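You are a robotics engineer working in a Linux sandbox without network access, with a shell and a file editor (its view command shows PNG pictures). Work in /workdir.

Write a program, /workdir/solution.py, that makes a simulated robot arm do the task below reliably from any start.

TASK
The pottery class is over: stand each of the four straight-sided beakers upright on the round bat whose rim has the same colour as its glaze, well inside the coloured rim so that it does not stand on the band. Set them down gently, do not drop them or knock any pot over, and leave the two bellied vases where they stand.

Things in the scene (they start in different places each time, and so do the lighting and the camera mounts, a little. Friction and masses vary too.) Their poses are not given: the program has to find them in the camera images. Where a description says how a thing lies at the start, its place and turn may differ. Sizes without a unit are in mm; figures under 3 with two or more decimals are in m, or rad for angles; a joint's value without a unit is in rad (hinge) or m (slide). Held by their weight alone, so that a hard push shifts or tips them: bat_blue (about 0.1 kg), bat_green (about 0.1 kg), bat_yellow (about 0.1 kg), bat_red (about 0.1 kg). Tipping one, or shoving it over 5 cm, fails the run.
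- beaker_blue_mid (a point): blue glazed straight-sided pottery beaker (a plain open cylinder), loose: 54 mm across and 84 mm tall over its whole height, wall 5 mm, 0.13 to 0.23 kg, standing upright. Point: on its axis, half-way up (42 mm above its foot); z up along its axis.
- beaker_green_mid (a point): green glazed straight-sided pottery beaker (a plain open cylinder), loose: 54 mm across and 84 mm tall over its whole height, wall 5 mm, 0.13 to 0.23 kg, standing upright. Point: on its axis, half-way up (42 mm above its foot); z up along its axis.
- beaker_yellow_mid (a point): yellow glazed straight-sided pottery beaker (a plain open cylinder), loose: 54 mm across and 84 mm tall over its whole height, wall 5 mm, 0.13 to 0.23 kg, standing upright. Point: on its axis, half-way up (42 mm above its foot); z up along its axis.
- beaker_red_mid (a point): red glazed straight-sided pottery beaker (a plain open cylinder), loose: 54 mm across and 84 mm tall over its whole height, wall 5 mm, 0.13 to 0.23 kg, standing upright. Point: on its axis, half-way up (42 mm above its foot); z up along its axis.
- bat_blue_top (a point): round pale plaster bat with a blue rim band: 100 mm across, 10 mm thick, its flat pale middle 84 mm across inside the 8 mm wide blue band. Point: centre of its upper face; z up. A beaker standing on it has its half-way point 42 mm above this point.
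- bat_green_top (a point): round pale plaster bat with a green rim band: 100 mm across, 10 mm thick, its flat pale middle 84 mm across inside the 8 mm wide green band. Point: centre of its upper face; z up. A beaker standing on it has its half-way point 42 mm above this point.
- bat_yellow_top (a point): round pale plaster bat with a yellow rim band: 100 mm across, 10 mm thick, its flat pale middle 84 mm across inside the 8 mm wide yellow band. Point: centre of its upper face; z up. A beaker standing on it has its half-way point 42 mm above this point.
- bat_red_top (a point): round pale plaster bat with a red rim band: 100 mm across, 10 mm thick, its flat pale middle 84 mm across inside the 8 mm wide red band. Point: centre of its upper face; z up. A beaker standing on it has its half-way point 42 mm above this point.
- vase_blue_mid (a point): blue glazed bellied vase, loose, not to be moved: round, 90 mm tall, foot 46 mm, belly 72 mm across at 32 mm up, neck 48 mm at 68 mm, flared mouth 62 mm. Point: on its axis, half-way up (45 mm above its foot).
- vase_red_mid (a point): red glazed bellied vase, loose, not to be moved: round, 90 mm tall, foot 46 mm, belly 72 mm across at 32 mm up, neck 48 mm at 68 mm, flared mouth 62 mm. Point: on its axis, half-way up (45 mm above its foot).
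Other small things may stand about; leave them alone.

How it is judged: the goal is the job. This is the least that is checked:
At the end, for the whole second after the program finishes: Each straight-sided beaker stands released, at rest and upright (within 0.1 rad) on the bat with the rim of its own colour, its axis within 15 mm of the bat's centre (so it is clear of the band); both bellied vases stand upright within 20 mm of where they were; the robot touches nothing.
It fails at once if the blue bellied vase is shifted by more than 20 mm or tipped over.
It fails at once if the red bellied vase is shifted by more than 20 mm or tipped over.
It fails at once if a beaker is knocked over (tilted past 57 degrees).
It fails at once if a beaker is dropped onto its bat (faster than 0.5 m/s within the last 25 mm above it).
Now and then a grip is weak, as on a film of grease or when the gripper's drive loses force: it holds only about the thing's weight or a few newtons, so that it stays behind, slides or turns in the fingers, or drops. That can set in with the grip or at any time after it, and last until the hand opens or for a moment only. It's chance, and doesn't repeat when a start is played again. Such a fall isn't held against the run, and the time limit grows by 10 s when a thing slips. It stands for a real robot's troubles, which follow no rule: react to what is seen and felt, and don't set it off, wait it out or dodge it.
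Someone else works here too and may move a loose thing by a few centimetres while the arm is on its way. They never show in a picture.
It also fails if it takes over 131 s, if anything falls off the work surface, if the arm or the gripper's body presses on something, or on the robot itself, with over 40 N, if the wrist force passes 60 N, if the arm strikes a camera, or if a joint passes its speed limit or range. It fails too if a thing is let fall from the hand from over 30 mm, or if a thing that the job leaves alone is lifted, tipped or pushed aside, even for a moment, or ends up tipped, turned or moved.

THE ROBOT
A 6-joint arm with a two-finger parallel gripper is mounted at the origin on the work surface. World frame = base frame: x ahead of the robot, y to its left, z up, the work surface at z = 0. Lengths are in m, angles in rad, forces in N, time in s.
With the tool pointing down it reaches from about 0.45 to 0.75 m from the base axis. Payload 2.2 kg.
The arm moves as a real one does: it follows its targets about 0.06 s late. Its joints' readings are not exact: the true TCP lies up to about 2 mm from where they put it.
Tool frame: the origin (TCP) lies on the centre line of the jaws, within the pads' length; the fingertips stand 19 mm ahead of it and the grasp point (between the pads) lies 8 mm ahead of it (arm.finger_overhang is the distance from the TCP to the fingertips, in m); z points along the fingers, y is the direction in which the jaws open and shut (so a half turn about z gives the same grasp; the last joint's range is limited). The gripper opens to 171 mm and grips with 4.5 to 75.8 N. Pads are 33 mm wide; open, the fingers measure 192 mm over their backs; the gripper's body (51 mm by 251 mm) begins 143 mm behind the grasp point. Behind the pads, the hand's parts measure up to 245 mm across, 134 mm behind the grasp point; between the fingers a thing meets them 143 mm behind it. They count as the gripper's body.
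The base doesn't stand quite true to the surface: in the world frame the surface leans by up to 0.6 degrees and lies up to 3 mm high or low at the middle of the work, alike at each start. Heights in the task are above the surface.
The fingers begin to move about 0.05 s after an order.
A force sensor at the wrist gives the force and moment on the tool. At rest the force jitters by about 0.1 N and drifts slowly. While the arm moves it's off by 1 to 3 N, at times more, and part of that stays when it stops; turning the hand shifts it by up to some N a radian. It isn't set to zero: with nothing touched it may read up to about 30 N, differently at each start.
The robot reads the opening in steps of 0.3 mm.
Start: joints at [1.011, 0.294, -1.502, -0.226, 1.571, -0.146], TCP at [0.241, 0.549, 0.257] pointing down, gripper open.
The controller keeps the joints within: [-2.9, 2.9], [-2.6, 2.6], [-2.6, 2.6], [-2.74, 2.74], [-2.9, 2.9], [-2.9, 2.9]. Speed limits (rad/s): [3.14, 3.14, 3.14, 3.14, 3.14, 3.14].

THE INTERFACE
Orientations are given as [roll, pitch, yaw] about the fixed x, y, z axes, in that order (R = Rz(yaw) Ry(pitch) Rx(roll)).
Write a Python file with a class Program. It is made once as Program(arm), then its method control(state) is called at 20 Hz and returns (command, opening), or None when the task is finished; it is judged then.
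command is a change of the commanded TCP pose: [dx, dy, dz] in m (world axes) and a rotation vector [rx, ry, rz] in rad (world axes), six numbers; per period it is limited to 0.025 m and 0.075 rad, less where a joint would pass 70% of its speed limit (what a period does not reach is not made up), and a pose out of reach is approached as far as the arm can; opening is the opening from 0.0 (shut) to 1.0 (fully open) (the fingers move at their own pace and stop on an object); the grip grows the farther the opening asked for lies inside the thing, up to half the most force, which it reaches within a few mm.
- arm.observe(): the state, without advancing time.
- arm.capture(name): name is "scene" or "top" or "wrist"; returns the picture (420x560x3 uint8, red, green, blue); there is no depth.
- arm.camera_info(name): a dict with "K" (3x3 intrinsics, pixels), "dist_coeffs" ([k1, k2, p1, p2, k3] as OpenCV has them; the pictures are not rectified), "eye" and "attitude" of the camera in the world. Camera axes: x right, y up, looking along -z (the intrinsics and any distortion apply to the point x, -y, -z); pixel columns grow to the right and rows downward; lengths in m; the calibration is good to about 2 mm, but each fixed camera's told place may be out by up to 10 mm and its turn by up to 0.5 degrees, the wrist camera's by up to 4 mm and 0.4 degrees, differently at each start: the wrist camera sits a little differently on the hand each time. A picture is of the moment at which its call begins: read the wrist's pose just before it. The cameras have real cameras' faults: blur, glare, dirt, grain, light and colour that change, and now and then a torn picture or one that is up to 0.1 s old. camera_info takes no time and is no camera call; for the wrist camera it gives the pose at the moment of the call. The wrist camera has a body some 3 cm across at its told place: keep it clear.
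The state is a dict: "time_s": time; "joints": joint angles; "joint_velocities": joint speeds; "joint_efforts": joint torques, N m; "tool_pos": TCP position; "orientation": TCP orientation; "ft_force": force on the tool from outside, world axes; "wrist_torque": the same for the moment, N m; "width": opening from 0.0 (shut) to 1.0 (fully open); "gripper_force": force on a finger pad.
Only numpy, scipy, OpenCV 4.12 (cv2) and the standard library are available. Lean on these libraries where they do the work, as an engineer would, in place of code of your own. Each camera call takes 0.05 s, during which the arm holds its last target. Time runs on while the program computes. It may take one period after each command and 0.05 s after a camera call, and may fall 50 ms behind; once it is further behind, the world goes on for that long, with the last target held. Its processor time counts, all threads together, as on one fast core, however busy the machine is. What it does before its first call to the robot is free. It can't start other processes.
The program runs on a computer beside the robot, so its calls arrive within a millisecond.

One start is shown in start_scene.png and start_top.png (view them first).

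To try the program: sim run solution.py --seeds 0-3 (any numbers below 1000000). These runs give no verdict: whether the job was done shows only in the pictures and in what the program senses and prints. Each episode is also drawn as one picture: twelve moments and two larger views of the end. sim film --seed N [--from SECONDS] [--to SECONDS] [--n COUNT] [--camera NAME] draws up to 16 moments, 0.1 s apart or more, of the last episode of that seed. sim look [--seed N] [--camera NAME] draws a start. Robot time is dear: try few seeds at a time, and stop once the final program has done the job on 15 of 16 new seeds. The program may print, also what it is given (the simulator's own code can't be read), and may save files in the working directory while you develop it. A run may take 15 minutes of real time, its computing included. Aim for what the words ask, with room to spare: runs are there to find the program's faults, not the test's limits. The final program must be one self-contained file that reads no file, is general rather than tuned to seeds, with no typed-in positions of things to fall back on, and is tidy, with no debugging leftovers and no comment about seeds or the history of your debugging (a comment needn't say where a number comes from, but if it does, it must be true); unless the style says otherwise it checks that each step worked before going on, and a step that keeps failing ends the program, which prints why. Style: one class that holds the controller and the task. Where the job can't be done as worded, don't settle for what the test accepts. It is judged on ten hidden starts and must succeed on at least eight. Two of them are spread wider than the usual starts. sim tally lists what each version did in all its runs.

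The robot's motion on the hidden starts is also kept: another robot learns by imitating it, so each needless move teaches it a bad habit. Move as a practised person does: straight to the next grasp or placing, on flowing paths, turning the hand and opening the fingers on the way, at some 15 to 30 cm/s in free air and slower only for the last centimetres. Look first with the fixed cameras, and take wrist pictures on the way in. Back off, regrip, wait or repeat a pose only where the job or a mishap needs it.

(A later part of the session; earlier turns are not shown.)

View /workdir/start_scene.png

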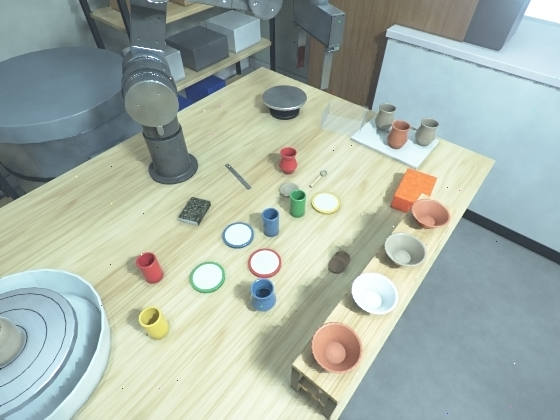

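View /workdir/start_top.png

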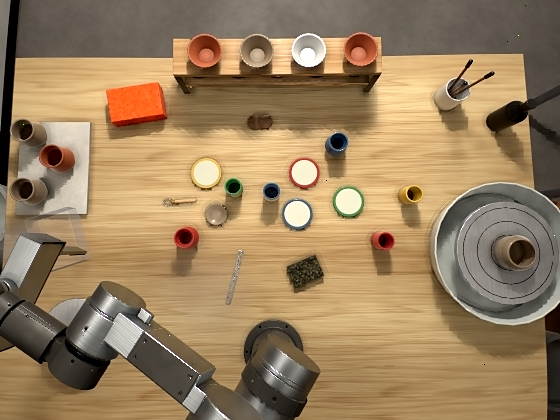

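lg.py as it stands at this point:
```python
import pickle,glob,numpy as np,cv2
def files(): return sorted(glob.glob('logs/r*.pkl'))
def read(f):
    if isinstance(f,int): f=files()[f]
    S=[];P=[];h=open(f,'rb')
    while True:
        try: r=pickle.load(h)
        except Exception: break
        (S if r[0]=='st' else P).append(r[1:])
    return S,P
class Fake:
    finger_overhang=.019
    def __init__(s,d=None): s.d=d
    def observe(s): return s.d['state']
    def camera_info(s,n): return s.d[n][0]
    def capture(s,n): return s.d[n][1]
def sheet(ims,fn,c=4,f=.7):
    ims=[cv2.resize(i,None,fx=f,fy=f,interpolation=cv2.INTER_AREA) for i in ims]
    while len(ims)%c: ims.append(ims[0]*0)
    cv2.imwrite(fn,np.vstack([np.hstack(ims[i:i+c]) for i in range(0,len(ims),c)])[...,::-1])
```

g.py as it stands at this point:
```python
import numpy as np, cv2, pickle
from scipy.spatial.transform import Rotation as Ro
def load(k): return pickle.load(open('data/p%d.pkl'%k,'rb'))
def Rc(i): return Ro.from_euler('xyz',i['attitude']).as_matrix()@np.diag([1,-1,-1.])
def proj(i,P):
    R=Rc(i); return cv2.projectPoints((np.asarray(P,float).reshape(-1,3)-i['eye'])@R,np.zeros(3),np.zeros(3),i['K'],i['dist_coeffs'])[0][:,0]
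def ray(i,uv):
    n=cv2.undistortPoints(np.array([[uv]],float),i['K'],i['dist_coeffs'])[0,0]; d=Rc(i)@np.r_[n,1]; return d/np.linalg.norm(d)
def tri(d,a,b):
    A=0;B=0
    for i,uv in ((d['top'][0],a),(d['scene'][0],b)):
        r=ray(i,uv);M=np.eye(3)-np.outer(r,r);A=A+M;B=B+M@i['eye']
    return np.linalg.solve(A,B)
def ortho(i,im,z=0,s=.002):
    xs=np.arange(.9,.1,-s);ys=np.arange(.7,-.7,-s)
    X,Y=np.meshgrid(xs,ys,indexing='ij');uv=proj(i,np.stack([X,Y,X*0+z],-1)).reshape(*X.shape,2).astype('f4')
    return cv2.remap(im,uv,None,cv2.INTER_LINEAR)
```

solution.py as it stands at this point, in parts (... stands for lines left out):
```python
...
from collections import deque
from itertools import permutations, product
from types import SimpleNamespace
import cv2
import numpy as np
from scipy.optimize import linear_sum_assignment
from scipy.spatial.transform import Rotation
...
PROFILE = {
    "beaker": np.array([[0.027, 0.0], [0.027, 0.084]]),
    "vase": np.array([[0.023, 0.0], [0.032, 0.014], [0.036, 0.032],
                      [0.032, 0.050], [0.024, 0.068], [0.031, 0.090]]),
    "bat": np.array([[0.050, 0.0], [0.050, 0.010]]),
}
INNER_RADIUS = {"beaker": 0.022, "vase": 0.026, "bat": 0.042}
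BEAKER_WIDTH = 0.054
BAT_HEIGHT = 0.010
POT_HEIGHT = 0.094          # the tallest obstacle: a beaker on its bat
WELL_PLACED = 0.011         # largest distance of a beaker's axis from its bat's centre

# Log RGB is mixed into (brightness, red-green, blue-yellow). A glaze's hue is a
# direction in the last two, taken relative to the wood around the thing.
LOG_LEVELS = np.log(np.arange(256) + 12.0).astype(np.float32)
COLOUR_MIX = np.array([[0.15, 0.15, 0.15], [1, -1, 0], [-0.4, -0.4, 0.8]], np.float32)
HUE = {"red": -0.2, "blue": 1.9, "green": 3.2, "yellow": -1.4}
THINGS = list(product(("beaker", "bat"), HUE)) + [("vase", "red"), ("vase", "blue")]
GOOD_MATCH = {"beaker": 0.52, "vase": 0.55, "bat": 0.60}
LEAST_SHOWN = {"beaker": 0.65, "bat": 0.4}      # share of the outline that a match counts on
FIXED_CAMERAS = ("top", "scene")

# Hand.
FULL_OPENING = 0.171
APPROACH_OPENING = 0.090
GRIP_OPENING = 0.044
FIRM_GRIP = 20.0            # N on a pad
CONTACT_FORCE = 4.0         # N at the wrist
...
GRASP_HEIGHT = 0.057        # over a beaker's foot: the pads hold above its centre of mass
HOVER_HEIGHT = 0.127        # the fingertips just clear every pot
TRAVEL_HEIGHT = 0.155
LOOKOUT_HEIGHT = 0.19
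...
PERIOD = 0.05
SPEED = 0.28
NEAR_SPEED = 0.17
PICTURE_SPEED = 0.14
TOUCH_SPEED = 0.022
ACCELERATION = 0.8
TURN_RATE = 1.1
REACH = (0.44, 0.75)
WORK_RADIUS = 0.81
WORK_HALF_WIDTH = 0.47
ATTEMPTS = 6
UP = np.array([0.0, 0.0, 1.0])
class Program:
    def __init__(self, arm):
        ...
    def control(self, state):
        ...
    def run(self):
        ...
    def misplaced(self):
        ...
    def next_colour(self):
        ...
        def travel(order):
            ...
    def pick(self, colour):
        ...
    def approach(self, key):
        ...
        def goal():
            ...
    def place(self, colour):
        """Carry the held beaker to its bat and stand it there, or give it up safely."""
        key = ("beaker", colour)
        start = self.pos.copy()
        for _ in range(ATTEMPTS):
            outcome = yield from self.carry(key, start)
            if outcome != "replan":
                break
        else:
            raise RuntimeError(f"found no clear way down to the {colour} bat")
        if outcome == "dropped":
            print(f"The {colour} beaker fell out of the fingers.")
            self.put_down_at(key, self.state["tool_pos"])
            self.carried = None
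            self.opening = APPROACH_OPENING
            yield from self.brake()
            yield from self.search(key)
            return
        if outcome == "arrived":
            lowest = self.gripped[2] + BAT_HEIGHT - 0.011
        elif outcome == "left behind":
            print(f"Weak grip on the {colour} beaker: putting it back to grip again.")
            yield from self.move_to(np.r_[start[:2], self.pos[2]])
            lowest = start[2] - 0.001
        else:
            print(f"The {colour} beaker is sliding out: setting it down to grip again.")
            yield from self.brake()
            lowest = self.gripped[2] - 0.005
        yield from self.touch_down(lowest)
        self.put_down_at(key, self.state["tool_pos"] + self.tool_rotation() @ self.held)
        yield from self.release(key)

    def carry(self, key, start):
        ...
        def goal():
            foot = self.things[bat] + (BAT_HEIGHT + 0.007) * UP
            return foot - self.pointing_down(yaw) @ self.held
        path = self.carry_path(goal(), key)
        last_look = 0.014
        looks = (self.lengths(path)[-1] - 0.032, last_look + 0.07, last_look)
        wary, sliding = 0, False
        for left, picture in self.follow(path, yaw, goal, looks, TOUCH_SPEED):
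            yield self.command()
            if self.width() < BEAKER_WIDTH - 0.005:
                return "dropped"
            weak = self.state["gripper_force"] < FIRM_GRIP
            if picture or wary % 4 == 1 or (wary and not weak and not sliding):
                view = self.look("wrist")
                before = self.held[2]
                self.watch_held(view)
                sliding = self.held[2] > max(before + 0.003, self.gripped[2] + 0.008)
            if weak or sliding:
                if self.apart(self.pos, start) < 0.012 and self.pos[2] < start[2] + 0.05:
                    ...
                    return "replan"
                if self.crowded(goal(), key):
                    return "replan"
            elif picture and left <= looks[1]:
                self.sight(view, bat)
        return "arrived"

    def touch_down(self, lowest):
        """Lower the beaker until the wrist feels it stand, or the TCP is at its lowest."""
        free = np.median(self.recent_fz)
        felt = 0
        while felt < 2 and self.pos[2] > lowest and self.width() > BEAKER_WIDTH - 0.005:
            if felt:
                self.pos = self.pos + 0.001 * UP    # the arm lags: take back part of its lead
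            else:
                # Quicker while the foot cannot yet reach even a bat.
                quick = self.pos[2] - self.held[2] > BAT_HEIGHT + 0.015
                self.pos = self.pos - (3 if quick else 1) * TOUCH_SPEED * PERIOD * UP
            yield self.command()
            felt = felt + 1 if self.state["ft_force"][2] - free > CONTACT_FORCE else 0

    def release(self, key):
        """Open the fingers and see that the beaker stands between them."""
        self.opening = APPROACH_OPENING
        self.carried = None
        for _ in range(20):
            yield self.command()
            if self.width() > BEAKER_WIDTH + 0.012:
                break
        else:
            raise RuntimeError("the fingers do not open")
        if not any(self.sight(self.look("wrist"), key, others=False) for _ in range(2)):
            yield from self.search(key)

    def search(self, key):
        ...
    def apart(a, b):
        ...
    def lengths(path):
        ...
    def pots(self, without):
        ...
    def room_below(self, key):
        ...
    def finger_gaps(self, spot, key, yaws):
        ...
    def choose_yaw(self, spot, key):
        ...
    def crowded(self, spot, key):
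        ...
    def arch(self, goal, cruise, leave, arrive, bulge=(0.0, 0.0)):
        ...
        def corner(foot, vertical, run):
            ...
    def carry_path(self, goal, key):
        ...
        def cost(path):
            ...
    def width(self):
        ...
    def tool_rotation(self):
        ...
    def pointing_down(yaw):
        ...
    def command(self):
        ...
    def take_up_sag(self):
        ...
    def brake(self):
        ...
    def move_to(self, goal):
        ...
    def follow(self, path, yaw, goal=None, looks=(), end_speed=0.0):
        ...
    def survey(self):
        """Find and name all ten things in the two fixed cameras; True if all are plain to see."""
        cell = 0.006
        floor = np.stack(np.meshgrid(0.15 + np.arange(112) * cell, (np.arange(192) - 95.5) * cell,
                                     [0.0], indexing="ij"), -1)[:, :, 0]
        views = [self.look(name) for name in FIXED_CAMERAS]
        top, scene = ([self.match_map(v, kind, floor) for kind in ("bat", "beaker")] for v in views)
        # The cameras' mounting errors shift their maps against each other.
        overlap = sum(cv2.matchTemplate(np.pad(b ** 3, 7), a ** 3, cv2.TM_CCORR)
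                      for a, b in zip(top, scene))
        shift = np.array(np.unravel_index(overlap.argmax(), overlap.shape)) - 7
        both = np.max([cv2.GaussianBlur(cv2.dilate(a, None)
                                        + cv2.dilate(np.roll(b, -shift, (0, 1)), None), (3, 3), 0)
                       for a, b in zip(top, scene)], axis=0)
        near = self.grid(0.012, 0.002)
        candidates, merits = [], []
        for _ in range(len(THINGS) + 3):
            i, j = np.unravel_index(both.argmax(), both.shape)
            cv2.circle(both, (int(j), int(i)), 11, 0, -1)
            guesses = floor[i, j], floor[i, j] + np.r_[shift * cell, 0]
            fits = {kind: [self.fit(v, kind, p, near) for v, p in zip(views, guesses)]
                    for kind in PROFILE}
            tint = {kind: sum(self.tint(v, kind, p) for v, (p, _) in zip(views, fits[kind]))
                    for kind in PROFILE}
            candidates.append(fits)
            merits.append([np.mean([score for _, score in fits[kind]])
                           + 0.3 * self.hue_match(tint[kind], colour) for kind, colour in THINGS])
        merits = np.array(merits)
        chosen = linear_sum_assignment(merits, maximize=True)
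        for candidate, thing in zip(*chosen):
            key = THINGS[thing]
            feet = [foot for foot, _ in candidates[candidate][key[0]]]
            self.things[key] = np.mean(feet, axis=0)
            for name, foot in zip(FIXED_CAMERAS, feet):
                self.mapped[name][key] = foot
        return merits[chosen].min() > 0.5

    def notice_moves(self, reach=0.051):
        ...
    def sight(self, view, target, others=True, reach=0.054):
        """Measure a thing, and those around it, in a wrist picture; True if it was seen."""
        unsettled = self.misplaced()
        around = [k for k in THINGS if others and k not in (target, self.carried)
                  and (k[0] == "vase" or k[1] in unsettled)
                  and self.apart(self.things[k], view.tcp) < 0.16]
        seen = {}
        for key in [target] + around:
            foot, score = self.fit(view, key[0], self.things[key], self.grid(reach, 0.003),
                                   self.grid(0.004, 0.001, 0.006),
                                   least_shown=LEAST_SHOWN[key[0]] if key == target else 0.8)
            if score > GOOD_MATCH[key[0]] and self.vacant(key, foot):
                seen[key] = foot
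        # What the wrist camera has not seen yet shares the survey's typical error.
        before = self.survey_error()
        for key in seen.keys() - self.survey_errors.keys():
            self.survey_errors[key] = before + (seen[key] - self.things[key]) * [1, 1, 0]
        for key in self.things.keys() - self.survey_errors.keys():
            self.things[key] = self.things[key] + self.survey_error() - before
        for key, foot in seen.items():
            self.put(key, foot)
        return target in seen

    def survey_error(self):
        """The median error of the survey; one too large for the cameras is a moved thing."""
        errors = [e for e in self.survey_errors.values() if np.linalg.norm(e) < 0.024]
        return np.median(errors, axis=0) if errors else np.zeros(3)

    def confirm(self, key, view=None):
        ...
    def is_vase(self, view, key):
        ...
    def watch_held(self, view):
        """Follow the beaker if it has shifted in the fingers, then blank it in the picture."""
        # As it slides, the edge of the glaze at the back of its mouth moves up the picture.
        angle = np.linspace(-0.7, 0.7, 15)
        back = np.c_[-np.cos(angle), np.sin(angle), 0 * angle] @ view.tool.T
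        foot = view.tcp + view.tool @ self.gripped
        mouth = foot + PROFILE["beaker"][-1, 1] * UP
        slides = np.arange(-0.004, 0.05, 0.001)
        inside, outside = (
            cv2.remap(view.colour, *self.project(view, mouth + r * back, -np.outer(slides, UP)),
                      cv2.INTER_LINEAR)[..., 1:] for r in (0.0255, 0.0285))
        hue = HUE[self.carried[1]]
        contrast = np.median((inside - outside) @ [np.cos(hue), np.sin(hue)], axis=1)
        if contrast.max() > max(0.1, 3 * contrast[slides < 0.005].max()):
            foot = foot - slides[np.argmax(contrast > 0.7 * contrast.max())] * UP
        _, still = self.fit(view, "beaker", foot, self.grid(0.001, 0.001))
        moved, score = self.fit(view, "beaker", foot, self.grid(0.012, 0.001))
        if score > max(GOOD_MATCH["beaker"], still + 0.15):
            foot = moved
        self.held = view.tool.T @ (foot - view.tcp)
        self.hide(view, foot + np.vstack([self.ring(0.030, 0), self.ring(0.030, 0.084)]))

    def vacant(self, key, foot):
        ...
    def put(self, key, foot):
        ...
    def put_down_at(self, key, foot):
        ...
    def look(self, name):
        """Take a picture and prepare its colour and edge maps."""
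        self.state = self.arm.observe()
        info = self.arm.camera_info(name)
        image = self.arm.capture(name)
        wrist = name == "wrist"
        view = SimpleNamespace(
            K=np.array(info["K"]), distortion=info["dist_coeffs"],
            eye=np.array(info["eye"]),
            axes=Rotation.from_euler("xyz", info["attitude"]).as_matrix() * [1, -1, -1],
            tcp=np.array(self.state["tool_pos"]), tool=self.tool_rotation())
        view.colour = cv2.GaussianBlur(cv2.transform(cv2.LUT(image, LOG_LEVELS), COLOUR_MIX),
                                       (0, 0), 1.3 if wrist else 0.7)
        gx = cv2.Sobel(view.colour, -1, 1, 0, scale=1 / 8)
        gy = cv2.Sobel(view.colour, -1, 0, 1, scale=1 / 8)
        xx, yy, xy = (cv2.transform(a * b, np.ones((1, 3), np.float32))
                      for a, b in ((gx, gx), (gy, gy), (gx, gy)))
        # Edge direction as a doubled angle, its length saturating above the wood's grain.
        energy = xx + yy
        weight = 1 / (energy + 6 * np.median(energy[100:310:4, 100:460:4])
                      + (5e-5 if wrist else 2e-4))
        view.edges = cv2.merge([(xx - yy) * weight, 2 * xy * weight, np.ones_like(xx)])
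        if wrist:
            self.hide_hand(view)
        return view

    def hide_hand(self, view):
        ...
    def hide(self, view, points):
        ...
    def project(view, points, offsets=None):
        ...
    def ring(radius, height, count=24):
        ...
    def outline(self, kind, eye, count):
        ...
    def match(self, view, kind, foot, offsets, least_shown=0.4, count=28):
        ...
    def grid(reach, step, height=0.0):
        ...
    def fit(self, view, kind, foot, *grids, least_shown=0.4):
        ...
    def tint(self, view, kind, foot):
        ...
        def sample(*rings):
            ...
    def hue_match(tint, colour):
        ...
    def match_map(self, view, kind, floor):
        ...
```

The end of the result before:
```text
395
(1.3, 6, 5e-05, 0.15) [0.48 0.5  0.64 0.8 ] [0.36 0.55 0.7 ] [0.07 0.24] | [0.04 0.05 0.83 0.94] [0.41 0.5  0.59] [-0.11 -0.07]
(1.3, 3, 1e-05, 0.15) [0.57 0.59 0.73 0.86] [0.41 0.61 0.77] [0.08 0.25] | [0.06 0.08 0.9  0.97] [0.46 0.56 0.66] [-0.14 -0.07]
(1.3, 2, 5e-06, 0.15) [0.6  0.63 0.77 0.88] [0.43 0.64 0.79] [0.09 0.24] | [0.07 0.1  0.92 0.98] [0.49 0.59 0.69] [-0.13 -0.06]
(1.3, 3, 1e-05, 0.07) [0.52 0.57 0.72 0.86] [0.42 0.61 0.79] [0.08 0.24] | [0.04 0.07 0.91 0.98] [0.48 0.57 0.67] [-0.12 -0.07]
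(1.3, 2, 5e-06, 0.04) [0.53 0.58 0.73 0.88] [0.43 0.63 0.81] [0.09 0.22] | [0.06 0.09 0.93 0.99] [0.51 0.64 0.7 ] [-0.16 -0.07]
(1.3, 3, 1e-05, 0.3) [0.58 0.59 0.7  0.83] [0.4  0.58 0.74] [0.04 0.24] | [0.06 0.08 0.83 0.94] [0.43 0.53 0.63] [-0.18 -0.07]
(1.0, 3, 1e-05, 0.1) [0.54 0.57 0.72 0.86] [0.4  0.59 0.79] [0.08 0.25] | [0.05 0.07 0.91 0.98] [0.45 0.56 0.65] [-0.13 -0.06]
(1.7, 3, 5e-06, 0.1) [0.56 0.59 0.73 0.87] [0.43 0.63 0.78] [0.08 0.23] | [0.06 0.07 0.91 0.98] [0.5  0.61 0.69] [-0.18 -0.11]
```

```bash
cd /workdir; python3 - <<'E'
s=open('solution.py').read()
def R(a,b):
    global s
    assert s.count(a)==1,a
    s=s.replace(a,b)
R('''        weight = 1 / (energy + 6 * np.median(energy[100:310:4, 100:460:4])
                      + (5e-5 if wrist else 2e-4))
''','''        grain = np.median(energy[100:310:4, 100:460:4])
        weight = 1 / (energy + (3 * grain + 1e-5 if wrist else 6 * grain + 2e-4))
''')
R('{"beaker": 0.52, "vase": 0.55, "bat": 0.60}','{"beaker": 0.55, "vase": 0.60, "bat": 0.70}')
R('''            if score > GOOD_MATCH[key[0]] and self.vacant(key, foot):
''','''            # A faint match will do where the target was expected; the others need a plain one.
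            if key != target:
                score -= 0.08
            elif self.apart(foot, self.things[key]) < 0.007:
                score += 0.17
            if score > GOOD_MATCH[key[0]] and self.vacant(key, foot):
''')
R('''        if contrast.max() > max(0.1, 3 * contrast[slides < 0.005].max()):
            foot = foot - slides[np.argmax(contrast > 0.7 * contrast.max())] * UP
        _, still = self.fit(view, "beaker", foot, self.grid(0.001, 0.001))
''','''        _, still = self.fit(view, "beaker", foot, self.grid(0.001, 0.001))
        if contrast.max() > max(0.1, 3 * contrast[slides < 0.005].max()):
            # A glossy rim can feign that, so the whole outline has to agree.
            slid = foot - slides[np.argmax(contrast > 0.7 * contrast.max())] * UP
            _, score = self.fit(view, "beaker", slid, self.grid(0.001, 0.001, 0.002))
            if score > still + 0.05:
                foot, still = slid, score
''')
R('''            if weak or sliding:
                if self.apart''','''            if (weak and wary) or sliding:
                if self.apart''')
R('''            lowest = self.gripped[2] + BAT_HEIGHT - 0.011
''','''            yield from self.touch_down(self.gripped[2] + BAT_HEIGHT - 0.011)
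''')
R('''            lowest = start[2] - 0.001
''','''            yield from self.touch_down(start[2] - 0.001, jolted=True)
''')
R('''            lowest = self.gripped[2] - 0.005
        yield from self.touch_down(lowest)
''','''            yield from self.touch_down(self.gripped[2] - 0.005, jolted=True)
''')
a=s.index('    def touch_down(');b=s.index('    def release(')
s=s[:a]+'''    def touch_down(self, lowest, jolted=False):
        """Lower the beaker until the wrist feels it stand, or the TCP is at its lowest.

        After a sudden stop the wrist feels the arm's own swing for a few periods.
        """
        free = np.median(self.recent_fz)
        swinging = 5 if jolted else 0
        felt = 0
        while felt < 2 and self.pos[2] > lowest and self.width() > BEAKER_WIDTH - 0.005:
            if felt:
                speed = -TOUCH_SPEED        # the arm lags: take back part of its lead
            elif self.pos[2] - self.held[2] > BAT_HEIGHT + 0.015:
                speed = 3 * TOUCH_SPEED     # the foot cannot yet reach even a bat
            else:
                speed = TOUCH_SPEED
            self.pos = self.pos - speed * PERIOD * UP
            yield self.command()
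            swinging -= 1
            pressed = self.state["ft_force"][2] - free > CONTACT_FORCE * (4 if swinging > 0 else 1)
            felt = felt + 1 if pressed else 0

'''+s[b:]
R('(np.arange(192) - 95.5)','(np.arange(208) - 103.5)')
R('''        floor = np.stack(np.meshgrid(0.15 + np.arange(112) * cell, (np.arange(208) - 103.5) * cell,
                                     [0.0], indexing="ij"), -1)[:, :, 0]
''','''        ahead, across = 0.15 + np.arange(112) * cell, (np.arange(208) - 103.5) * cell
        floor = np.stack(np.meshgrid(ahead, across, [0.0], indexing="ij"), -1)[:, :, 0]
''')
open('solution.py','w').write(s)
E
cat > e7.py <<'E'
from lg import *
import solution as S
from g import load
np.set_printoptions(precision=4,suppress=True,linewidth=200)
def view(p,pic):
    p.arm.d={pic[0]:(pic[1],pic[3]),'state':pic[2]};return p.look(pic[0])
n=0;bv=[]
for i,f in enumerate(files()):
    St,P=read(f)
    p=S.Program(Fake({'top':(P[0][1],P[0][3]),'scene':(P[1][1],P[1][3]),'state':P[0][2]}));ok=p.survey()
    bad=[k for k in p.things if p.apart(p.things[k],St[0][5][k])>.01]
    if bad or not ok: print(i,'survey',ok,bad)
    for pic in P[2:]:
        if pic[0]!='wrist': continue
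        w=pic[2]['width']*.171;tcp=pic[2]['tool_pos'];p.things=pic[4]
        k=min([k for k in S.THINGS if k[0]=='beaker'],key=lambda k:p.apart(pic[4][k],tcp))
        if w>.08 and p.apart(pic[4][k],tcp)<.02 and ('vase',k[1]) in S.THINGS:
            if p.is_vase(view(p,pic),k): print(i,'is vase',pic[2]['time_s'])
        if w<.0555 or (w<.063 and tcp[2]>.1):
            v=view(p,pic)
            if tcp[2]<.0615:
                p.carried=k;p.gripped=v.tool.T@(p.fit(v,'beaker',v.tcp*[1,1,0],p.grid(.014,.002),p.grid(.002,.0005))[0]-v.tcp)
            else:
                p.watch_held(v);n+=1
                if np.abs(p.held-p.gripped).max()>.002: print(i,'%.2f'%pic[2]['time_s'],p.carried,p.held-p.gripped,'w %.4f'%w)
print(n)
E
python3 e7.py
```

```text
19 survey True [('beaker', 'red'), ('vase', 'red')]
19 32.19 ('beaker', 'blue') [-0.0002 -0.      0.027 ] w 0.0602
20 survey True [('beaker', 'red'), ('vase', 'red')]
20 32.82 ('beaker', 'red') [-0.0002 -0.      0.03  ] w 0.0602
20 33.07 ('beaker', 'red') [-0.     -0.0001  0.031 ] w 0.0483
489
```

```bash
cd /workdir; cat > e8.py <<'E'
from lg import *
import solution as S
from g import load
from scipy.optimize import linear_sum_assignment as L
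ds=[load(k) for k in range(12)]
for f in files():
    St,P=read(f);ds.append({'top':(P[0][1],P[0][3]),'scene':(P[1][1],P[1][3]),'state':P[0][2]})
seen=set();out=[]
def spy(m,maximize):
    r,c=L(m,maximize=True);t=m[r,c].sum();alt=[]
    for i,j in zip(r,c):
        q=m.copy();q[i,j]=-9;alt.append((t-q[L(q,maximize=True)].sum(),S.THINGS[j]))
    out.append((round(min(alt)[0],2),min(alt)[1],round(m[r,c].min(),2)));return r,c
S.linear_sum_assignment=spy
for d in ds:
    k=tuple(np.round(d['top'][0]['eye'],5))
    if k in seen: continue
    seen.add(k);S.Program(Fake(d)).survey()
print(len(out));print(*sorted(out)[:8],sep='\n');print(sorted(o[2] for o in out)[:6])
E
python3 e8.py; cat solution.py logtail.py > dev.py; sim run dev.py --seeds 30-33 | grep -vE "printed:|drawn"
```

```text
27
(np.float64(0.14), ('beaker', 'blue'), np.float64(0.82))
(np.float64(0.15), ('beaker', 'blue'), np.float64(0.83))
(np.float64(0.15), ('beaker', 'blue'), np.float64(0.86))
(np.float64(0.15), ('beaker', 'blue'), np.float64(0.89))
(np.float64(0.15), ('beaker', 'blue'), np.float64(0.95))
(np.float64(0.16), ('beaker', 'blue'), np.float64(0.9))
(np.float64(0.17), ('beaker', 'blue'), np.float64(0.83))
(np.float64(0.17), ('beaker', 'blue'), np.float64(0.83))
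[np.float64(0.73), np.float64(0.74), np.float64(0.82), np.float64(0.82), np.float64(0.83), np.float64(0.83)]
seed 30: ran (33.32 s, 0.28 s of it while the program computed)
  peaks (forces smoothed over 0.04 s; joint_speed as a share of its limit): {'wrist_N': 12.78, 'joint_speed': 0.33}
    LOG logs/r1799217899503785274.pkl
      9.57 release red z 0.0736 f 11.5 [-0.0006 -0.0006  0.0597] off 1.8
      14.88 release green z 0.0647 f 15.8 [ 0.0004 -0.0009  0.0565] off 2.9
      21.68 release yellow z 0.0692 f 16.5 [ 0.0016 -0.0011  0.0568] off 3.3
    Weak grip on the blue beaker: putting it back to grip again.
      25.98 release blue z 0.0562 f -0.2 [-0.0008 -0.0002  0.0671] off 548.8
      30.82 release blue z 0.0662 f 12.9 [ 0.0008 -0.0002  0.0564] off 1.4
    Done: each beaker stands on its bat.
seed 31: ran (28.99 s, 0.19 s of it while the program computed)
  peaks (forces smoothed over 0.04 s; joint_speed as a share of its limit): {'wrist_N': 12.7, 'joint_speed': 0.45}; upsets: ['beaker_blue was moved 18 mm at 7.8 s']
    LOG logs/r1799217899706360417.pkl
      1.99 ('beaker', 'yellow') jump 8 [0.581 0.396 0.   ]
      4.79 ('bat', 'yellow') jump 8 [0.339 0.322 0.002]
      5.99 release yellow z 0.0672 f 15.0 [-0.0043  0.0037  0.0597] off 2.0
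      8.69 ('beaker', 'blue') jump 21 [ 0.508 -0.102  0.   ]
      12.79 release blue z 0.0625 f 14.5 [0.0012 0.0031 0.0567] off 0.8
      15.39 ('beaker', 'red') jump 9 [ 0.629 -0.311 -0.006]
      20.09 release red z 0.0684 f 12.3 [-0.0003  0.0025  0.0569] off 2.7
      22.29 ('vase', 'red') jump 8 [ 0.597 -0.053 -0.002]
      26.54 release green z 0.0677 f 16.6 [-0.0001  0.0035  0.0571] off 2.2
    Done: each beaker stands on its bat.
seed 32: ran (29.92 s, 0.27 s of it while the program computed)
  peaks (forces smoothed over 0.04 s; joint_speed as a share of its limit): {'wrist_N': 10.04, 'joint_speed': 0.4}
    LOG logs/r1799217900070351075.pkl
      1.47 ('beaker', 'yellow') jump 12 [0.369 0.414 0.002]
      6.32 ('bat', 'yellow') jump 8 [ 0.659 -0.195  0.004]
      7.37 release yellow z 0.0696 f 9.2 [-0.0042 -0.0012  0.0593] off 2.2
      12.27 release red z 0.0685 f 9.7 [-0.0008 -0.0015  0.0572] off 3.5
      18.92 release green z 0.0662 f 11.9 [-0.0025 -0.0005  0.0571] off 2.7
    Weak grip on the blue beaker: putting it back to grip again.
      23.62 release blue z 0.0549 f -0.4 [-0.0031 -0.0009  0.0574] off 331.4
      27.37 release blue z 0.0636 f 17.8 [-0.0003 -0.0006  0.0553] off 2.6
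    Done: each beaker stands on its bat.
seed 33: ran (27.92 s, 0.38 s of it while the program computed)
  peaks (forces smoothed over 0.04 s; joint_speed as a share of its limit): {'wrist_N': 12.64, 'joint_speed': 0.31}; upsets: ['beaker_blue was moved 18 mm at 2.2 s']
    LOG logs/r1799217899873221220.pkl
      2.48 ('beaker', 'blue') jump 19 [0.61  0.274 0.004]
      7.12 ('bat', 'blue') jump 18 [ 0.277 -0.33  -0.002]
      7.12 ('beaker', 'red') jump 15 [ 0.391 -0.192 -0.004]
      8.43 release blue z 0.0647 f 17.7 [-0.0042 -0.0001  0.0595] off 0.9
      14.53 release yellow z 0.0672 f 15.2 [0.0015 0.0002 0.0564] off 0.4
      19.32 release red z 0.0686 f 15.4 [ 0.0002 -0.0004  0.0575] off 2.2
      25.48 release green z 0.0673 f 11.4 [ 0.0008 -0.      0.0565] off 1.3
    Done: each beaker stands on its bat.
4 run
```

```bash
cd /workdir; python3 - <<'E'
s=open('solution.py').read()
a='''        """The median error of the survey; one too large for the cameras is a moved thing."""
        errors = [e for e in self.survey_errors.values() if np.linalg.norm(e) < 0.024]
        return np.median(errors, axis=0) if errors else np.zeros(3)
'''
b='''        """The typical error of the survey, guarded against things that someone has moved."""
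        errors = [e for e in self.survey_errors.values() if np.linalg.norm(e) < 0.024]
        return np.median(errors + [np.zeros(3)], axis=0)
'''
assert a in s
open('solution.py','w').write(s.replace(a,b))
E
sed -n 1,305p solution.py; awk 'length>100{print FILENAME": "FNR}' solution.py; wc -l solution.py
```

```text
"""Stand four glazed beakers on the bats of their colour.

Things are found by matching their projected outlines to the colour edges of a
picture: first in the two fixed cameras, then in wrist pictures on the way in.
The task is a generator that yields one command per control period.
"""
from collections import deque
from itertools import permutations, product
from types import SimpleNamespace

import cv2
import numpy as np
from scipy.optimize import linear_sum_assignment
from scipy.spatial.transform import Rotation

# Things: (radius, height) profiles and the radius of the inner edge on top, in m.
PROFILE = {
    "beaker": np.array([[0.027, 0.0], [0.027, 0.084]]),
    "vase": np.array([[0.023, 0.0], [0.032, 0.014], [0.036, 0.032],
                      [0.032, 0.050], [0.024, 0.068], [0.031, 0.090]]),
    "bat": np.array([[0.050, 0.0], [0.050, 0.010]]),
}
INNER_RADIUS = {"beaker": 0.022, "vase": 0.026, "bat": 0.042}
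BEAKER_WIDTH = 0.054
BAT_HEIGHT = 0.010
POT_HEIGHT = 0.094          # the tallest obstacle: a beaker on its bat
WELL_PLACED = 0.011         # largest distance of a beaker's axis from its bat's centre

# Log RGB is mixed into (brightness, red-green, blue-yellow). A glaze's hue is a
# direction in the last two, taken relative to the wood around the thing.
LOG_LEVELS = np.log(np.arange(256) + 12.0).astype(np.float32)
COLOUR_MIX = np.array([[0.15, 0.15, 0.15], [1, -1, 0], [-0.4, -0.4, 0.8]], np.float32)
HUE = {"red": -0.2, "blue": 1.9, "green": 3.2, "yellow": -1.4}
THINGS = list(product(("beaker", "bat"), HUE)) + [("vase", "red"), ("vase", "blue")]
GOOD_MATCH = {"beaker": 0.55, "vase": 0.60, "bat": 0.70}
LEAST_SHOWN = {"beaker": 0.65, "bat": 0.4}      # share of the outline that a match counts on
FIXED_CAMERAS = ("top", "scene")

# Hand.
FULL_OPENING = 0.171
APPROACH_OPENING = 0.090
GRIP_OPENING = 0.044
FIRM_GRIP = 20.0            # N on a pad
CONTACT_FORCE = 4.0         # N at the wrist

# Heights of the TCP.
GRASP_HEIGHT = 0.057        # over a beaker's foot: the pads hold above its centre of mass
HOVER_HEIGHT = 0.127        # the fingertips just clear every pot
TRAVEL_HEIGHT = 0.155
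LOOKOUT_HEIGHT = 0.19

# Motion. The hand keeps to the work area, clear of the furniture around it.
PERIOD = 0.05
SPEED = 0.28
NEAR_SPEED = 0.17
PICTURE_SPEED = 0.14
TOUCH_SPEED = 0.022
ACCELERATION = 0.8
TURN_RATE = 1.1
REACH = (0.44, 0.75)
WORK_RADIUS = 0.81
WORK_HALF_WIDTH = 0.47
ATTEMPTS = 6
UP = np.array([0.0, 0.0, 1.0])


class Program:
    def __init__(self, arm):
        cv2.setNumThreads(1)
        self.arm = arm
        self.state = arm.observe()
        self.pos = np.array(self.state["tool_pos"])     # where the TCP is to go
        self.yaw = self.state["orientation"][2]
        self.opening = FULL_OPENING
        self.sent_pos = self.pos.copy()                 # the target the arm has now
        self.sent_rotation = self.tool_rotation()
        self.step = np.zeros(3)
        self.pace = 1.0
        self.recent_fz = deque(maxlen=21)
        self.things = {}            # (kind, colour) -> centre of its foot
        self.mapped = {name: {} for name in FIXED_CAMERAS}      # as each fixed camera has it
        self.survey_errors = {}     # (kind, colour) -> first wrist sighting less survey
        self.carried = None         # the beaker in the hand,
        self.gripped = None         # its foot in the tool frame when it was gripped,
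        self.held = None            # and as last seen
        self.job = self.run()

    def control(self, state):
        self.state = state
        self.recent_fz.append(state["ft_force"][2])
        try:
            return next(self.job, None)
        except RuntimeError as reason:
            print("Stopped:", reason)
            return None

    # ------------------------------------------------------------------ task

    def run(self):
        if not any(self.survey() for _ in range(3)):
            raise RuntimeError("the fixed cameras do not show all the pots and bats")
        self.take_up_sag()
        tries = dict.fromkeys(HUE, 0)
        while self.misplaced():
            colour = self.next_colour()
            while colour in self.misplaced():
                tries[colour] += 1
                if tries[colour] > ATTEMPTS:
                    raise RuntimeError(f"could not stand the {colour} beaker on its bat")
                if (yield from self.pick(colour)):
                    yield from self.place(colour)
            if not self.misplaced():
                yield from self.move_to(np.r_[self.pos[:2], TRAVEL_HEIGHT])
                view = self.look("wrist")
                for kind in ("bat", "beaker"):
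                    self.sight(view, (kind, colour), others=False)
                self.notice_moves()
        print("Done: each beaker stands on its bat.")

    def misplaced(self):
        return [c for c in HUE
                if self.apart(self.things["beaker", c], self.things["bat", c]) > WELL_PLACED]

    def next_colour(self):
        """First beaker of the order with the least empty travel."""
        def travel(order):
            starts = [self.pos] + [self.things["bat", c] for c in order]
            return sum(self.apart(self.things["beaker", c], p) for c, p in zip(order, starts))
        return min(permutations(self.misplaced()), key=travel)[0]

    def pick(self, colour):
        """Take hold of a beaker; True if it sits firmly between the pads."""
        key = ("beaker", colour)
        if self.pos[2] < HOVER_HEIGHT - 0.02 and self.apart(self.pos, self.things[key]) < 0.015:
            yield from self.move_to(self.things[key] + GRASP_HEIGHT * UP)
        elif not (yield from self.approach(key)):
            return False
        self.opening = GRIP_OPENING
        self.carried = key
        yield self.command()
        self.notice_moves()     # while the fingers close
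        for _ in range(12):
            yield self.command()
            if self.state["gripper_force"] > FIRM_GRIP:
                break
        if self.state["gripper_force"] < FIRM_GRIP or abs(self.width() - BEAKER_WIDTH) > 0.005:
            print(f"No firm hold on the {colour} beaker.")
            yield from self.release(key)
            return False
        self.take_up_sag()
        view = self.look("wrist")
        foot = np.r_[self.pos[:2], self.things[key][2]]
        seen, score = self.fit(view, "beaker", foot,
                               self.grid(0.014, 0.002), self.grid(0.002, 0.0005))
        if score > GOOD_MATCH["beaker"]:
            foot = seen
        self.gripped = self.held = view.tool.T @ (foot - view.tcp)
        return True

    def approach(self, key):
        """Bring the open fingers down around a beaker; False if that has to be planned anew."""
        def goal():
            return self.things[key] + GRASP_HEIGHT * UP
        yaw = self.choose_yaw(goal(), key)
        cruise = max(TRAVEL_HEIGHT, self.pos[2])
        path = self.arch(goal(), cruise, (HOVER_HEIGHT - 0.005, 0.06),
                         (HOVER_HEIGHT, max(0.06, 2 * (cruise - HOVER_HEIGHT))))
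        last_look = HOVER_HEIGHT - goal()[2]
        # An early look is only needed while the survey's error is still unknown.
        looks = (last_look,) if self.survey_errors else (last_look + 0.06, last_look)
        self.opening = APPROACH_OPENING
        for left, picture in self.follow(path, yaw, goal, looks):
            yield self.command()
            if picture and left > last_look:
                self.sight(self.look("wrist"), key)
            elif picture:
                if not self.confirm(key):
                    yield from self.search(key)
                    return False
                if key[1] not in self.misplaced() or self.crowded(goal(), key):
                    return False
            elif left < last_look and self.state["ft_force"][2] - np.median(self.recent_fz) > 20:
                print(f"Met something on the way down to the {key[1]} beaker.")
                yield from self.search(key)
                return False
        return True

    def place(self, colour):
        """Carry the held beaker to its bat and stand it there, or give it up safely."""
        key = ("beaker", colour)
        start = self.pos.copy()
        for _ in range(ATTEMPTS):
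            outcome = yield from self.carry(key, start)
            if outcome != "replan":
                break
        else:
            raise RuntimeError(f"found no clear way down to the {colour} bat")
        if outcome == "dropped":
            print(f"The {colour} beaker fell out of the fingers.")
            self.put_down_at(key, self.state["tool_pos"])
            self.carried = None
            self.opening = APPROACH_OPENING
            yield from self.brake()
            yield from self.search(key)
            return
        if outcome == "arrived":
            yield from self.touch_down(self.gripped[2] + BAT_HEIGHT - 0.011)
        elif outcome == "left behind":
            print(f"Weak grip on the {colour} beaker: putting it back to grip again.")
            yield from self.move_to(np.r_[start[:2], self.pos[2]])
            yield from self.touch_down(start[2] - 0.001, jolted=True)
        else:
            print(f"The {colour} beaker is sliding out: setting it down to grip again.")
            yield from self.brake()
            yield from self.touch_down(self.gripped[2] - 0.005, jolted=True)
        self.put_down_at(key, self.state["tool_pos"] + self.tool_rotation() @ self.held)
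        yield from self.release(key)

    def carry(self, key, start):
        """Take the held beaker to just above its bat, minding the grip; says how that ended."""
        bat = ("bat", key[1])
        yaw = self.choose_yaw(self.things[bat], key)

        def goal():
            foot = self.things[bat] + (BAT_HEIGHT + 0.007) * UP
            return foot - self.pointing_down(yaw) @ self.held
        path = self.carry_path(goal(), key)
        last_look = 0.014
        looks = (self.lengths(path)[-1] - 0.032, last_look + 0.07, last_look)
        wary, sliding = 0, False
        for left, picture in self.follow(path, yaw, goal, looks, TOUCH_SPEED):
            yield self.command()
            if self.width() < BEAKER_WIDTH - 0.005:
                return "dropped"
            weak = self.state["gripper_force"] < FIRM_GRIP
            if picture or wary % 4 == 1 or (wary and not weak and not sliding):
                view = self.look("wrist")
                before = self.held[2]
                self.watch_held(view)
                sliding = self.held[2] > max(before + 0.003, self.gripped[2] + 0.008)
            if (weak and wary) or sliding:
                if self.apart(self.pos, start) < 0.012 and self.pos[2] < start[2] + 0.05:
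                    return "left behind"
                if self.held[2] > self.gripped[2] + 0.018 and left > 0.12 and self.room_below(key):
                    return "sliding"
            # While the grip is in doubt, go gently and keep an eye on the beaker.
            wary = wary + 1 if weak or sliding else 0
            self.pace = np.clip(self.pace + (-0.15 if wary else 0.1), 0.5, 1.0)
            if picture and left <= last_look:
                if not self.confirm(bat, view):
                    yield from self.search(bat)
                    return "replan"
                if self.crowded(goal(), key):
                    return "replan"
            elif picture and left <= looks[1]:
                self.sight(view, bat)
        return "arrived"

    def touch_down(self, lowest, jolted=False):
        """Lower the beaker until the wrist feels it stand, or the TCP is at its lowest.

        After a sudden stop the wrist feels the arm's own swing for a few periods.
        """
        free = np.median(self.recent_fz)
        swinging = 5 if jolted else 0
        felt = 0
        while felt < 2 and self.pos[2] > lowest and self.width() > BEAKER_WIDTH - 0.005:
            if felt:
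                speed = -TOUCH_SPEED        # the arm lags: take back part of its lead
            elif self.pos[2] - self.held[2] > BAT_HEIGHT + 0.015:
                speed = 3 * TOUCH_SPEED     # the foot cannot yet reach even a bat
            else:
                speed = TOUCH_SPEED
            self.pos = self.pos - speed * PERIOD * UP
            yield self.command()
            swinging -= 1
            pressed = self.state["ft_force"][2] - free > CONTACT_FORCE * (4 if swinging > 0 else 1)
            felt = felt + 1 if pressed else 0

    def release(self, key):
        """Open the fingers and see that the beaker stands between them."""
        self.opening = APPROACH_OPENING
        self.carried = None
        for _ in range(20):
            yield self.command()
            if self.width() > BEAKER_WIDTH + 0.012:
                break
        else:
            raise RuntimeError("the fingers do not open")
        if not any(self.sight(self.look("wrist"), key, others=False) for _ in range(2)):
            yield from self.search(key)

    def search(self, key):
        """Draw up and back for a clear view of a thing that is not where it was expected."""
        print(f"Looking for the {key[1]} {key[0]}.")
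        for back in (0.05, -0.04):
            spot = self.things[key] - back * np.array([np.cos(self.yaw), np.sin(self.yaw), 0])
            radius = np.linalg.norm(spot[:2])
            spot = np.r_[spot[:2] * np.clip(radius, *REACH) / radius, LOOKOUT_HEIGHT]
            clear = GRASP_HEIGHT + POT_HEIGHT + 0.015 if self.carried else HOVER_HEIGHT
            path = self.arch(spot, LOOKOUT_HEIGHT, (clear, 0.05), (LOOKOUT_HEIGHT, 0.01))
            for _ in self.follow(path, self.yaw):
                yield self.command()
            for _ in range(2):
                view = self.look("wrist")
781 solution.py
```

```bash
cd /workdir; sim run solution.py --seeds 100-115 > fin.txt; grep -vE "printed:|drawn" fin.txt | sed 's/(forces smoothed.*limit)//'; sim tally | tail -3; python3 - <<'E'
import re,cv2,numpy as np
fs=re.findall(r'seed (\d+) drawn, picture: (\S+)',open('fin.txt').read())
o=[]
for s,f in fs:
    im=cv2.imread(f);a=cv2.resize(im[450+50:675-25,900+60:1200-50],None,fx=1.75,fy=1.75,interpolation=cv2.INTER_CUBIC);b=cv2.resize(im[675+110:675+290,600+130:600+490],None,fx=1.46,fy=1.46,interpolation=cv2.INTER_CUBIC)
    h=min(len(a),len(b));t=np.hstack([a[:h],b[:h]]).copy();cv2.putText(t,s,(5,22),0,.7,(0,0,255),2);o.append(t)
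cv2.imwrite('a.png',np.vstack([np.hstack(o[i:i+2]) for i in range(0,len(o),2)]))
E
```

View /workdir/a.png

```text
seed 100: ran (26.73 s, 0.18 s of it while the program computed)
  peaks : {'wrist_N': 10.4, 'joint_speed': 0.36}
    Done: each beaker stands on its bat.
seed 101: ran (25.65 s, 0.1 s of it while the program computed)
  peaks : {'wrist_N': 10.6, 'joint_speed': 0.38}
    Done: each beaker stands on its bat.
seed 102: ran (30.05 s, 0.3 s of it while the program computed)
  peaks : {'wrist_N': 11.08, 'joint_speed': 0.36}; upsets: ['beaker_blue was moved 26 mm at 9.2 s']
    Done: each beaker stands on its bat.
seed 103: ran (28.22 s, 0.17 s of it while the program computed)
  peaks : {'wrist_N': 11.8, 'joint_speed': 0.35}; upsets: ['beaker_blue was moved 18 mm at 2.5 s']
    Done: each beaker stands on its bat.
seed 104: ran (27.12 s, 0.23 s of it while the program computed)
  peaks : {'wrist_N': 10.24, 'joint_speed': 0.42}
    Done: each beaker stands on its bat.
seed 105: ran (28.37 s, 0.23 s of it while the program computed)
  peaks : {'wrist_N': 12.43, 'joint_speed': 0.41}; upsets: ['beaker_blue was moved 29 mm at 5.7 s']
    Done: each beaker stands on its bat.
seed 106: ran (23.87 s, 0.28 s of it while the program computed)
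  peaks : {'wrist_N': 12.28, 'joint_speed': 0.46}
    Done: each beaker stands on its bat.
seed 107: ran (26.05 s, 0.25 s of it while the program computed)
  peaks : {'wrist_N': 11.15, 'joint_speed': 0.43}
    Done: each beaker stands on its bat.
seed 108: ran (25.17 s, 0.23 s of it while the program computed)
  peaks : {'wrist_N': 11.67, 'joint_speed': 0.34}; upsets: ['beaker_blue was moved 27 mm at 4.2 s']
    Done: each beaker stands on its bat.
seed 109: ran (26.37 s, 0.27 s of it while the program computed)
  peaks : {'wrist_N': 9.82, 'joint_speed': 0.38}
    Done: each beaker stands on its bat.
seed 110: ran (26.83 s, 0.23 s of it while the program computed)
  peaks : {'wrist_N': 12.53, 'joint_speed': 0.39}
    Done: each beaker stands on its bat.
seed 111: ran (26.76 s, 0.26 s of it while the program computed)
  peaks : {'wrist_N': 9.33, 'joint_speed': 0.32}
    Done: each beaker stands on its bat.
seed 112: ran (29.57 s, 0.23 s of it while the program computed)
  peaks : {'wrist_N': 7.22, 'joint_speed': 0.37}
    Done: each beaker stands on its bat.
seed 113: ran (28.42 s, 0.22 s of it while the program computed)
  peaks : {'wrist_N': 11.98, 'joint_speed': 0.43}
    Done: each beaker stands on its bat.
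seed 114: ran (25.26 s, 0.21 s of it while the program computed)
  peaks : {'wrist_N': 12.35, 'joint_speed': 0.35}
    Done: each beaker stands on its bat.
seed 115: ran (27.43 s, 0.23 s of it while the program computed)
  peaks : {'wrist_N': 12.18, 'joint_speed': 0.4}
    Done: each beaker stands on its bat.
16 run
version 7, dev.py: 12 runs, on seeds 20-31; peak wrist force 14 N, highest fall 0 mm, largest shift of a thing to be left alone 0 mm
version 8, dev.py: 4 runs, on seeds 30-33; peak wrist force 13 N, highest fall 0 mm, largest shift of a thing to be left alone 0 mm
version 9, solution.py as it stands: 16 runs, on seeds 100-115; peak wrist force 12 N, highest fall 0 mm, largest shift of a thing to be left alone 0 mm
```

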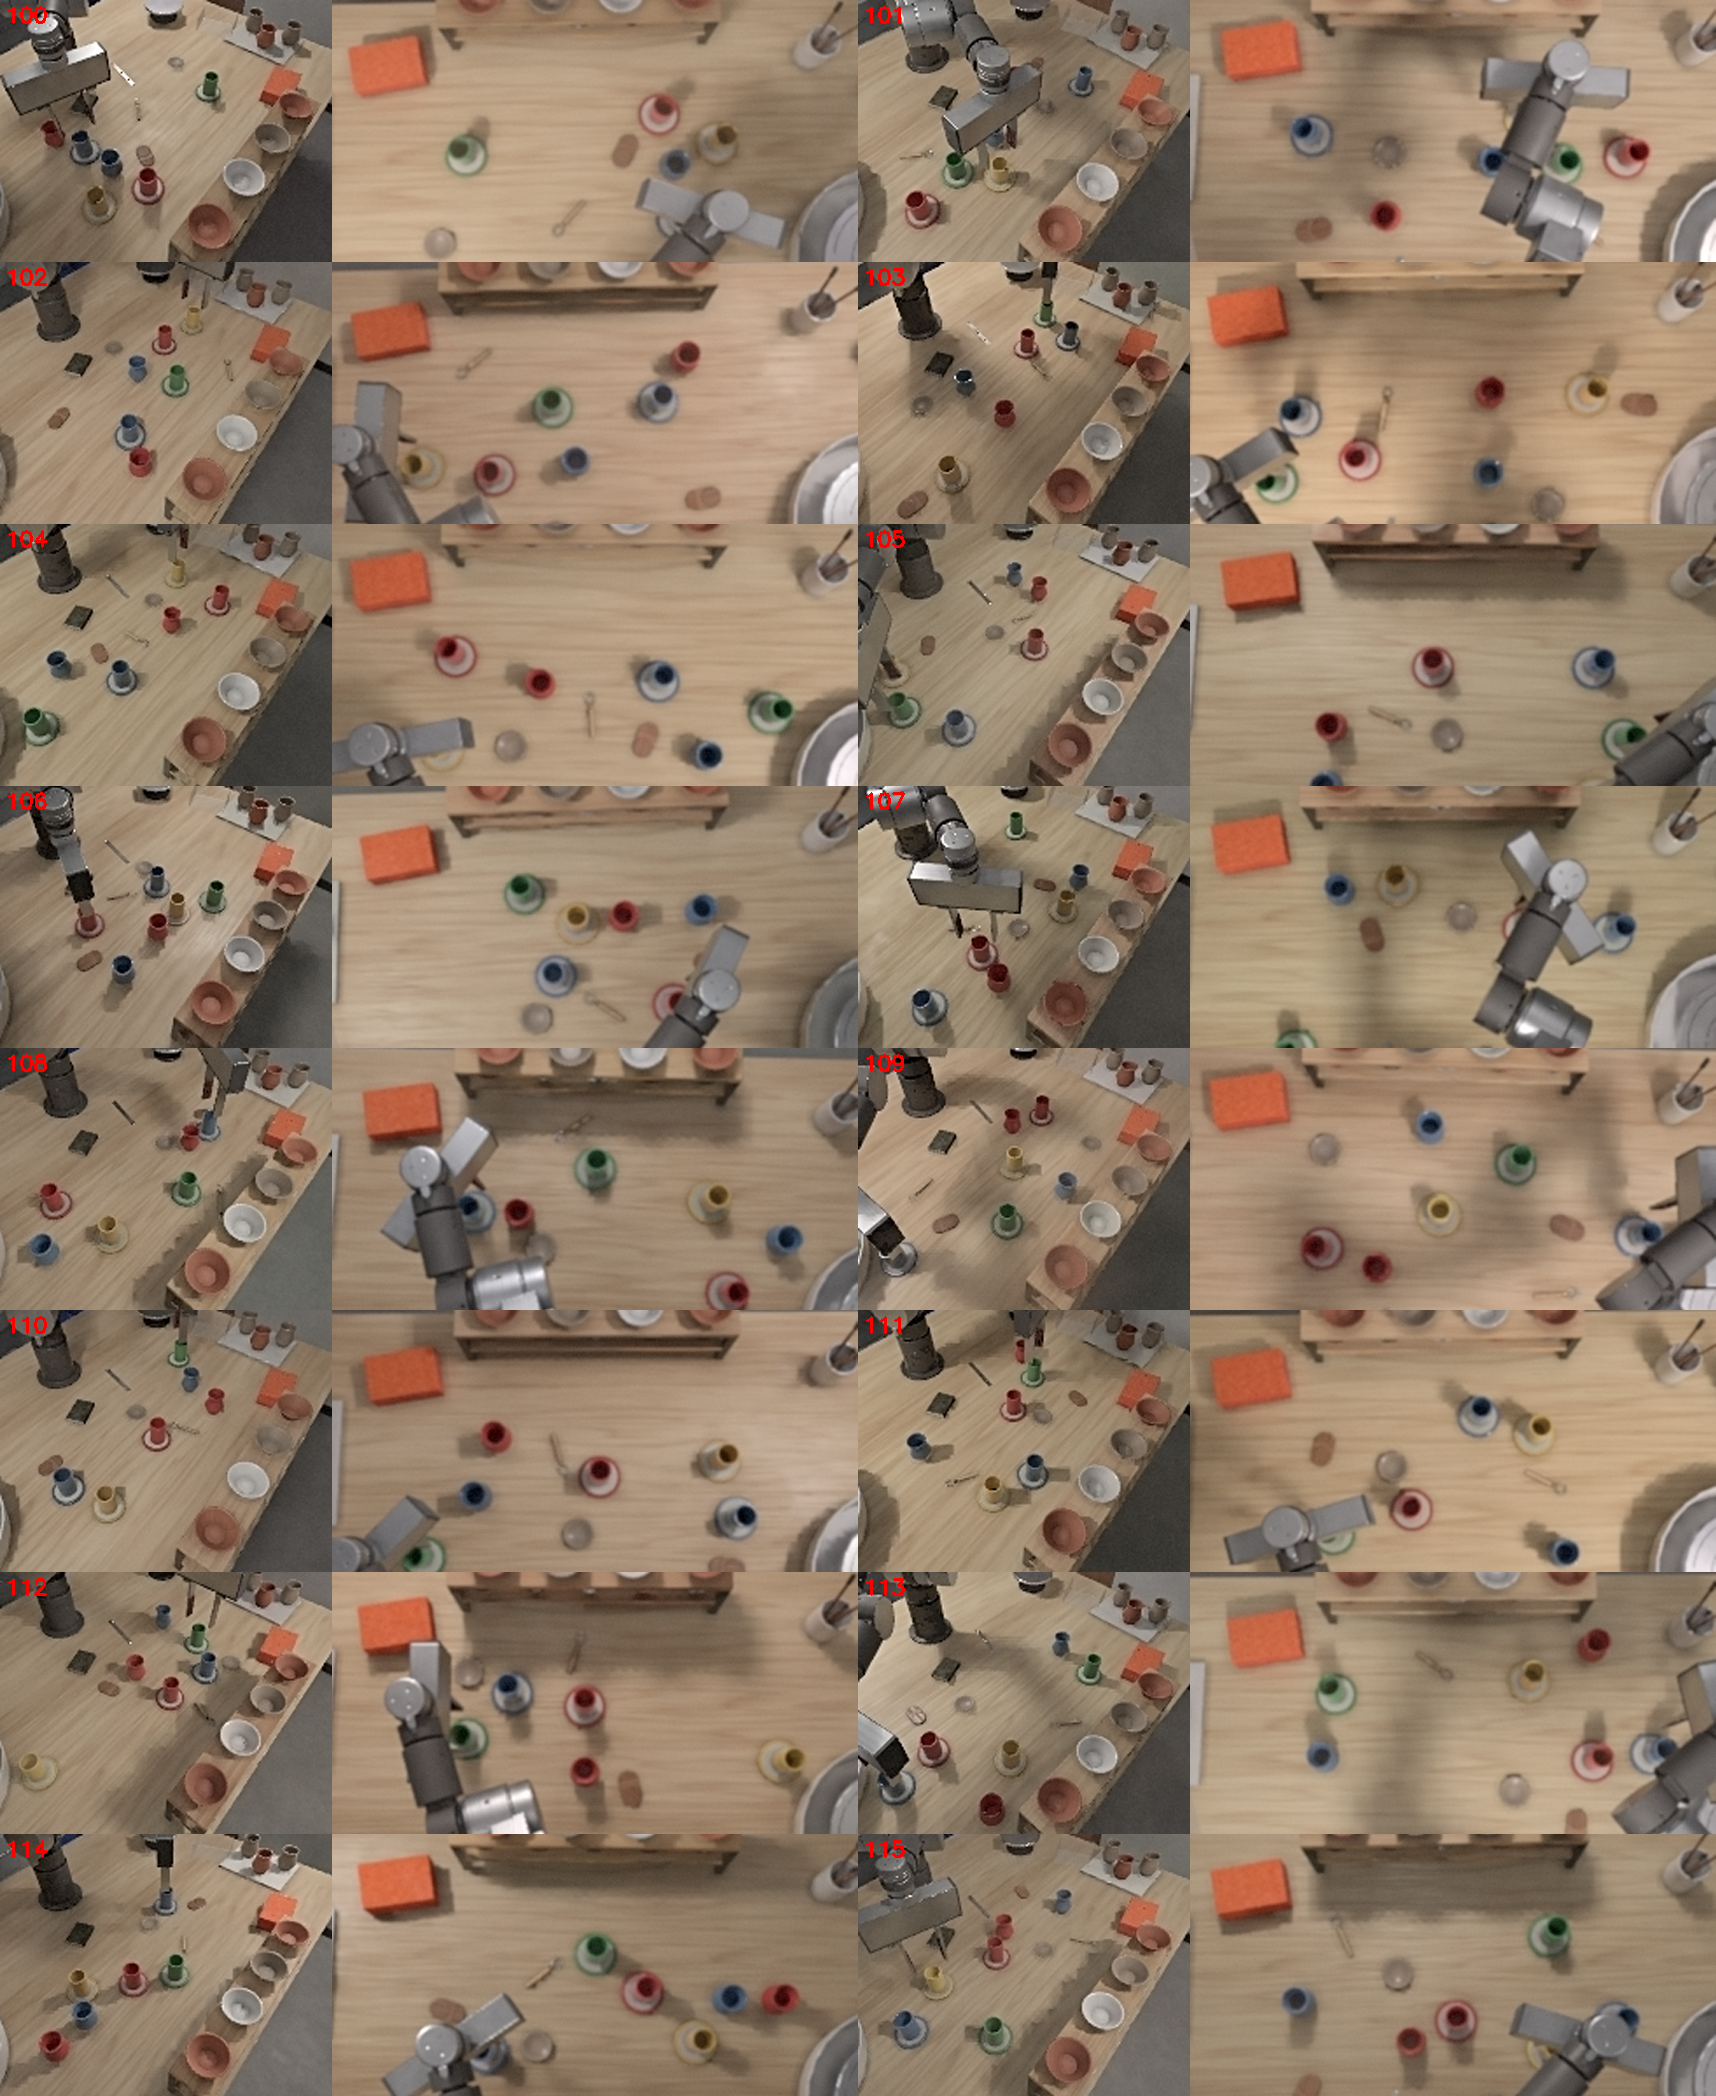

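```bash
cd /workdir; mkdir -p scratch; for f in *; do case $f in solution.py|start_*.png|pics|scratch) ;; *) mv "$f" scratch/;; esac; done; ls; grep -nE "seed|open\(|pickle|debug" solution.py; sim tally
```

```text
pics
scratch
solution.py
start_scene.png
start_top.png
version 1, probe.py: 2 runs, on seeds 0-1; peak wrist force 0 N, highest fall 0 mm, largest shift of a thing to be left alone 0 mm
version 2, probe.py: 10 runs, on seeds 2-11; peak wrist force 0 N, highest fall 0 mm, largest shift of a thing to be left alone 0 mm
version 3, dev.py: 7 runs, on seeds 0-6; peak wrist force 13 N, highest fall 4 mm, largest shift of a thing to be left alone 0 mm
version 4, dev.py: 4 runs, on seeds 2-5; peak wrist force 17 N, highest fall 0 mm, largest shift of a thing to be left alone 0 mm
version 5, dev.py: 8 runs, on seeds 7-14; peak wrist force 14 N, highest fall 0 mm, largest shift of a thing to be left alone 0 mm
version 6, dev2.py: 2 runs, on seeds 7-8; peak wrist force 12 N, highest fall 46 mm, largest shift of a thing to be left alone 0 mm
version 7, dev.py: 12 runs, on seeds 20-31; peak wrist force 14 N, highest fall 0 mm, largest shift of a thing to be left alone 0 mm
version 8, dev.py: 4 runs, on seeds 30-33; peak wrist force 13 N, highest fall 0 mm, largest shift of a thing to be left alone 0 mm
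version 9, solution.py as it stands: 16 runs, on seeds 100-115; peak wrist force 12 N, highest fall 0 mm, largest shift of a thing to be left alone 0 mm
```

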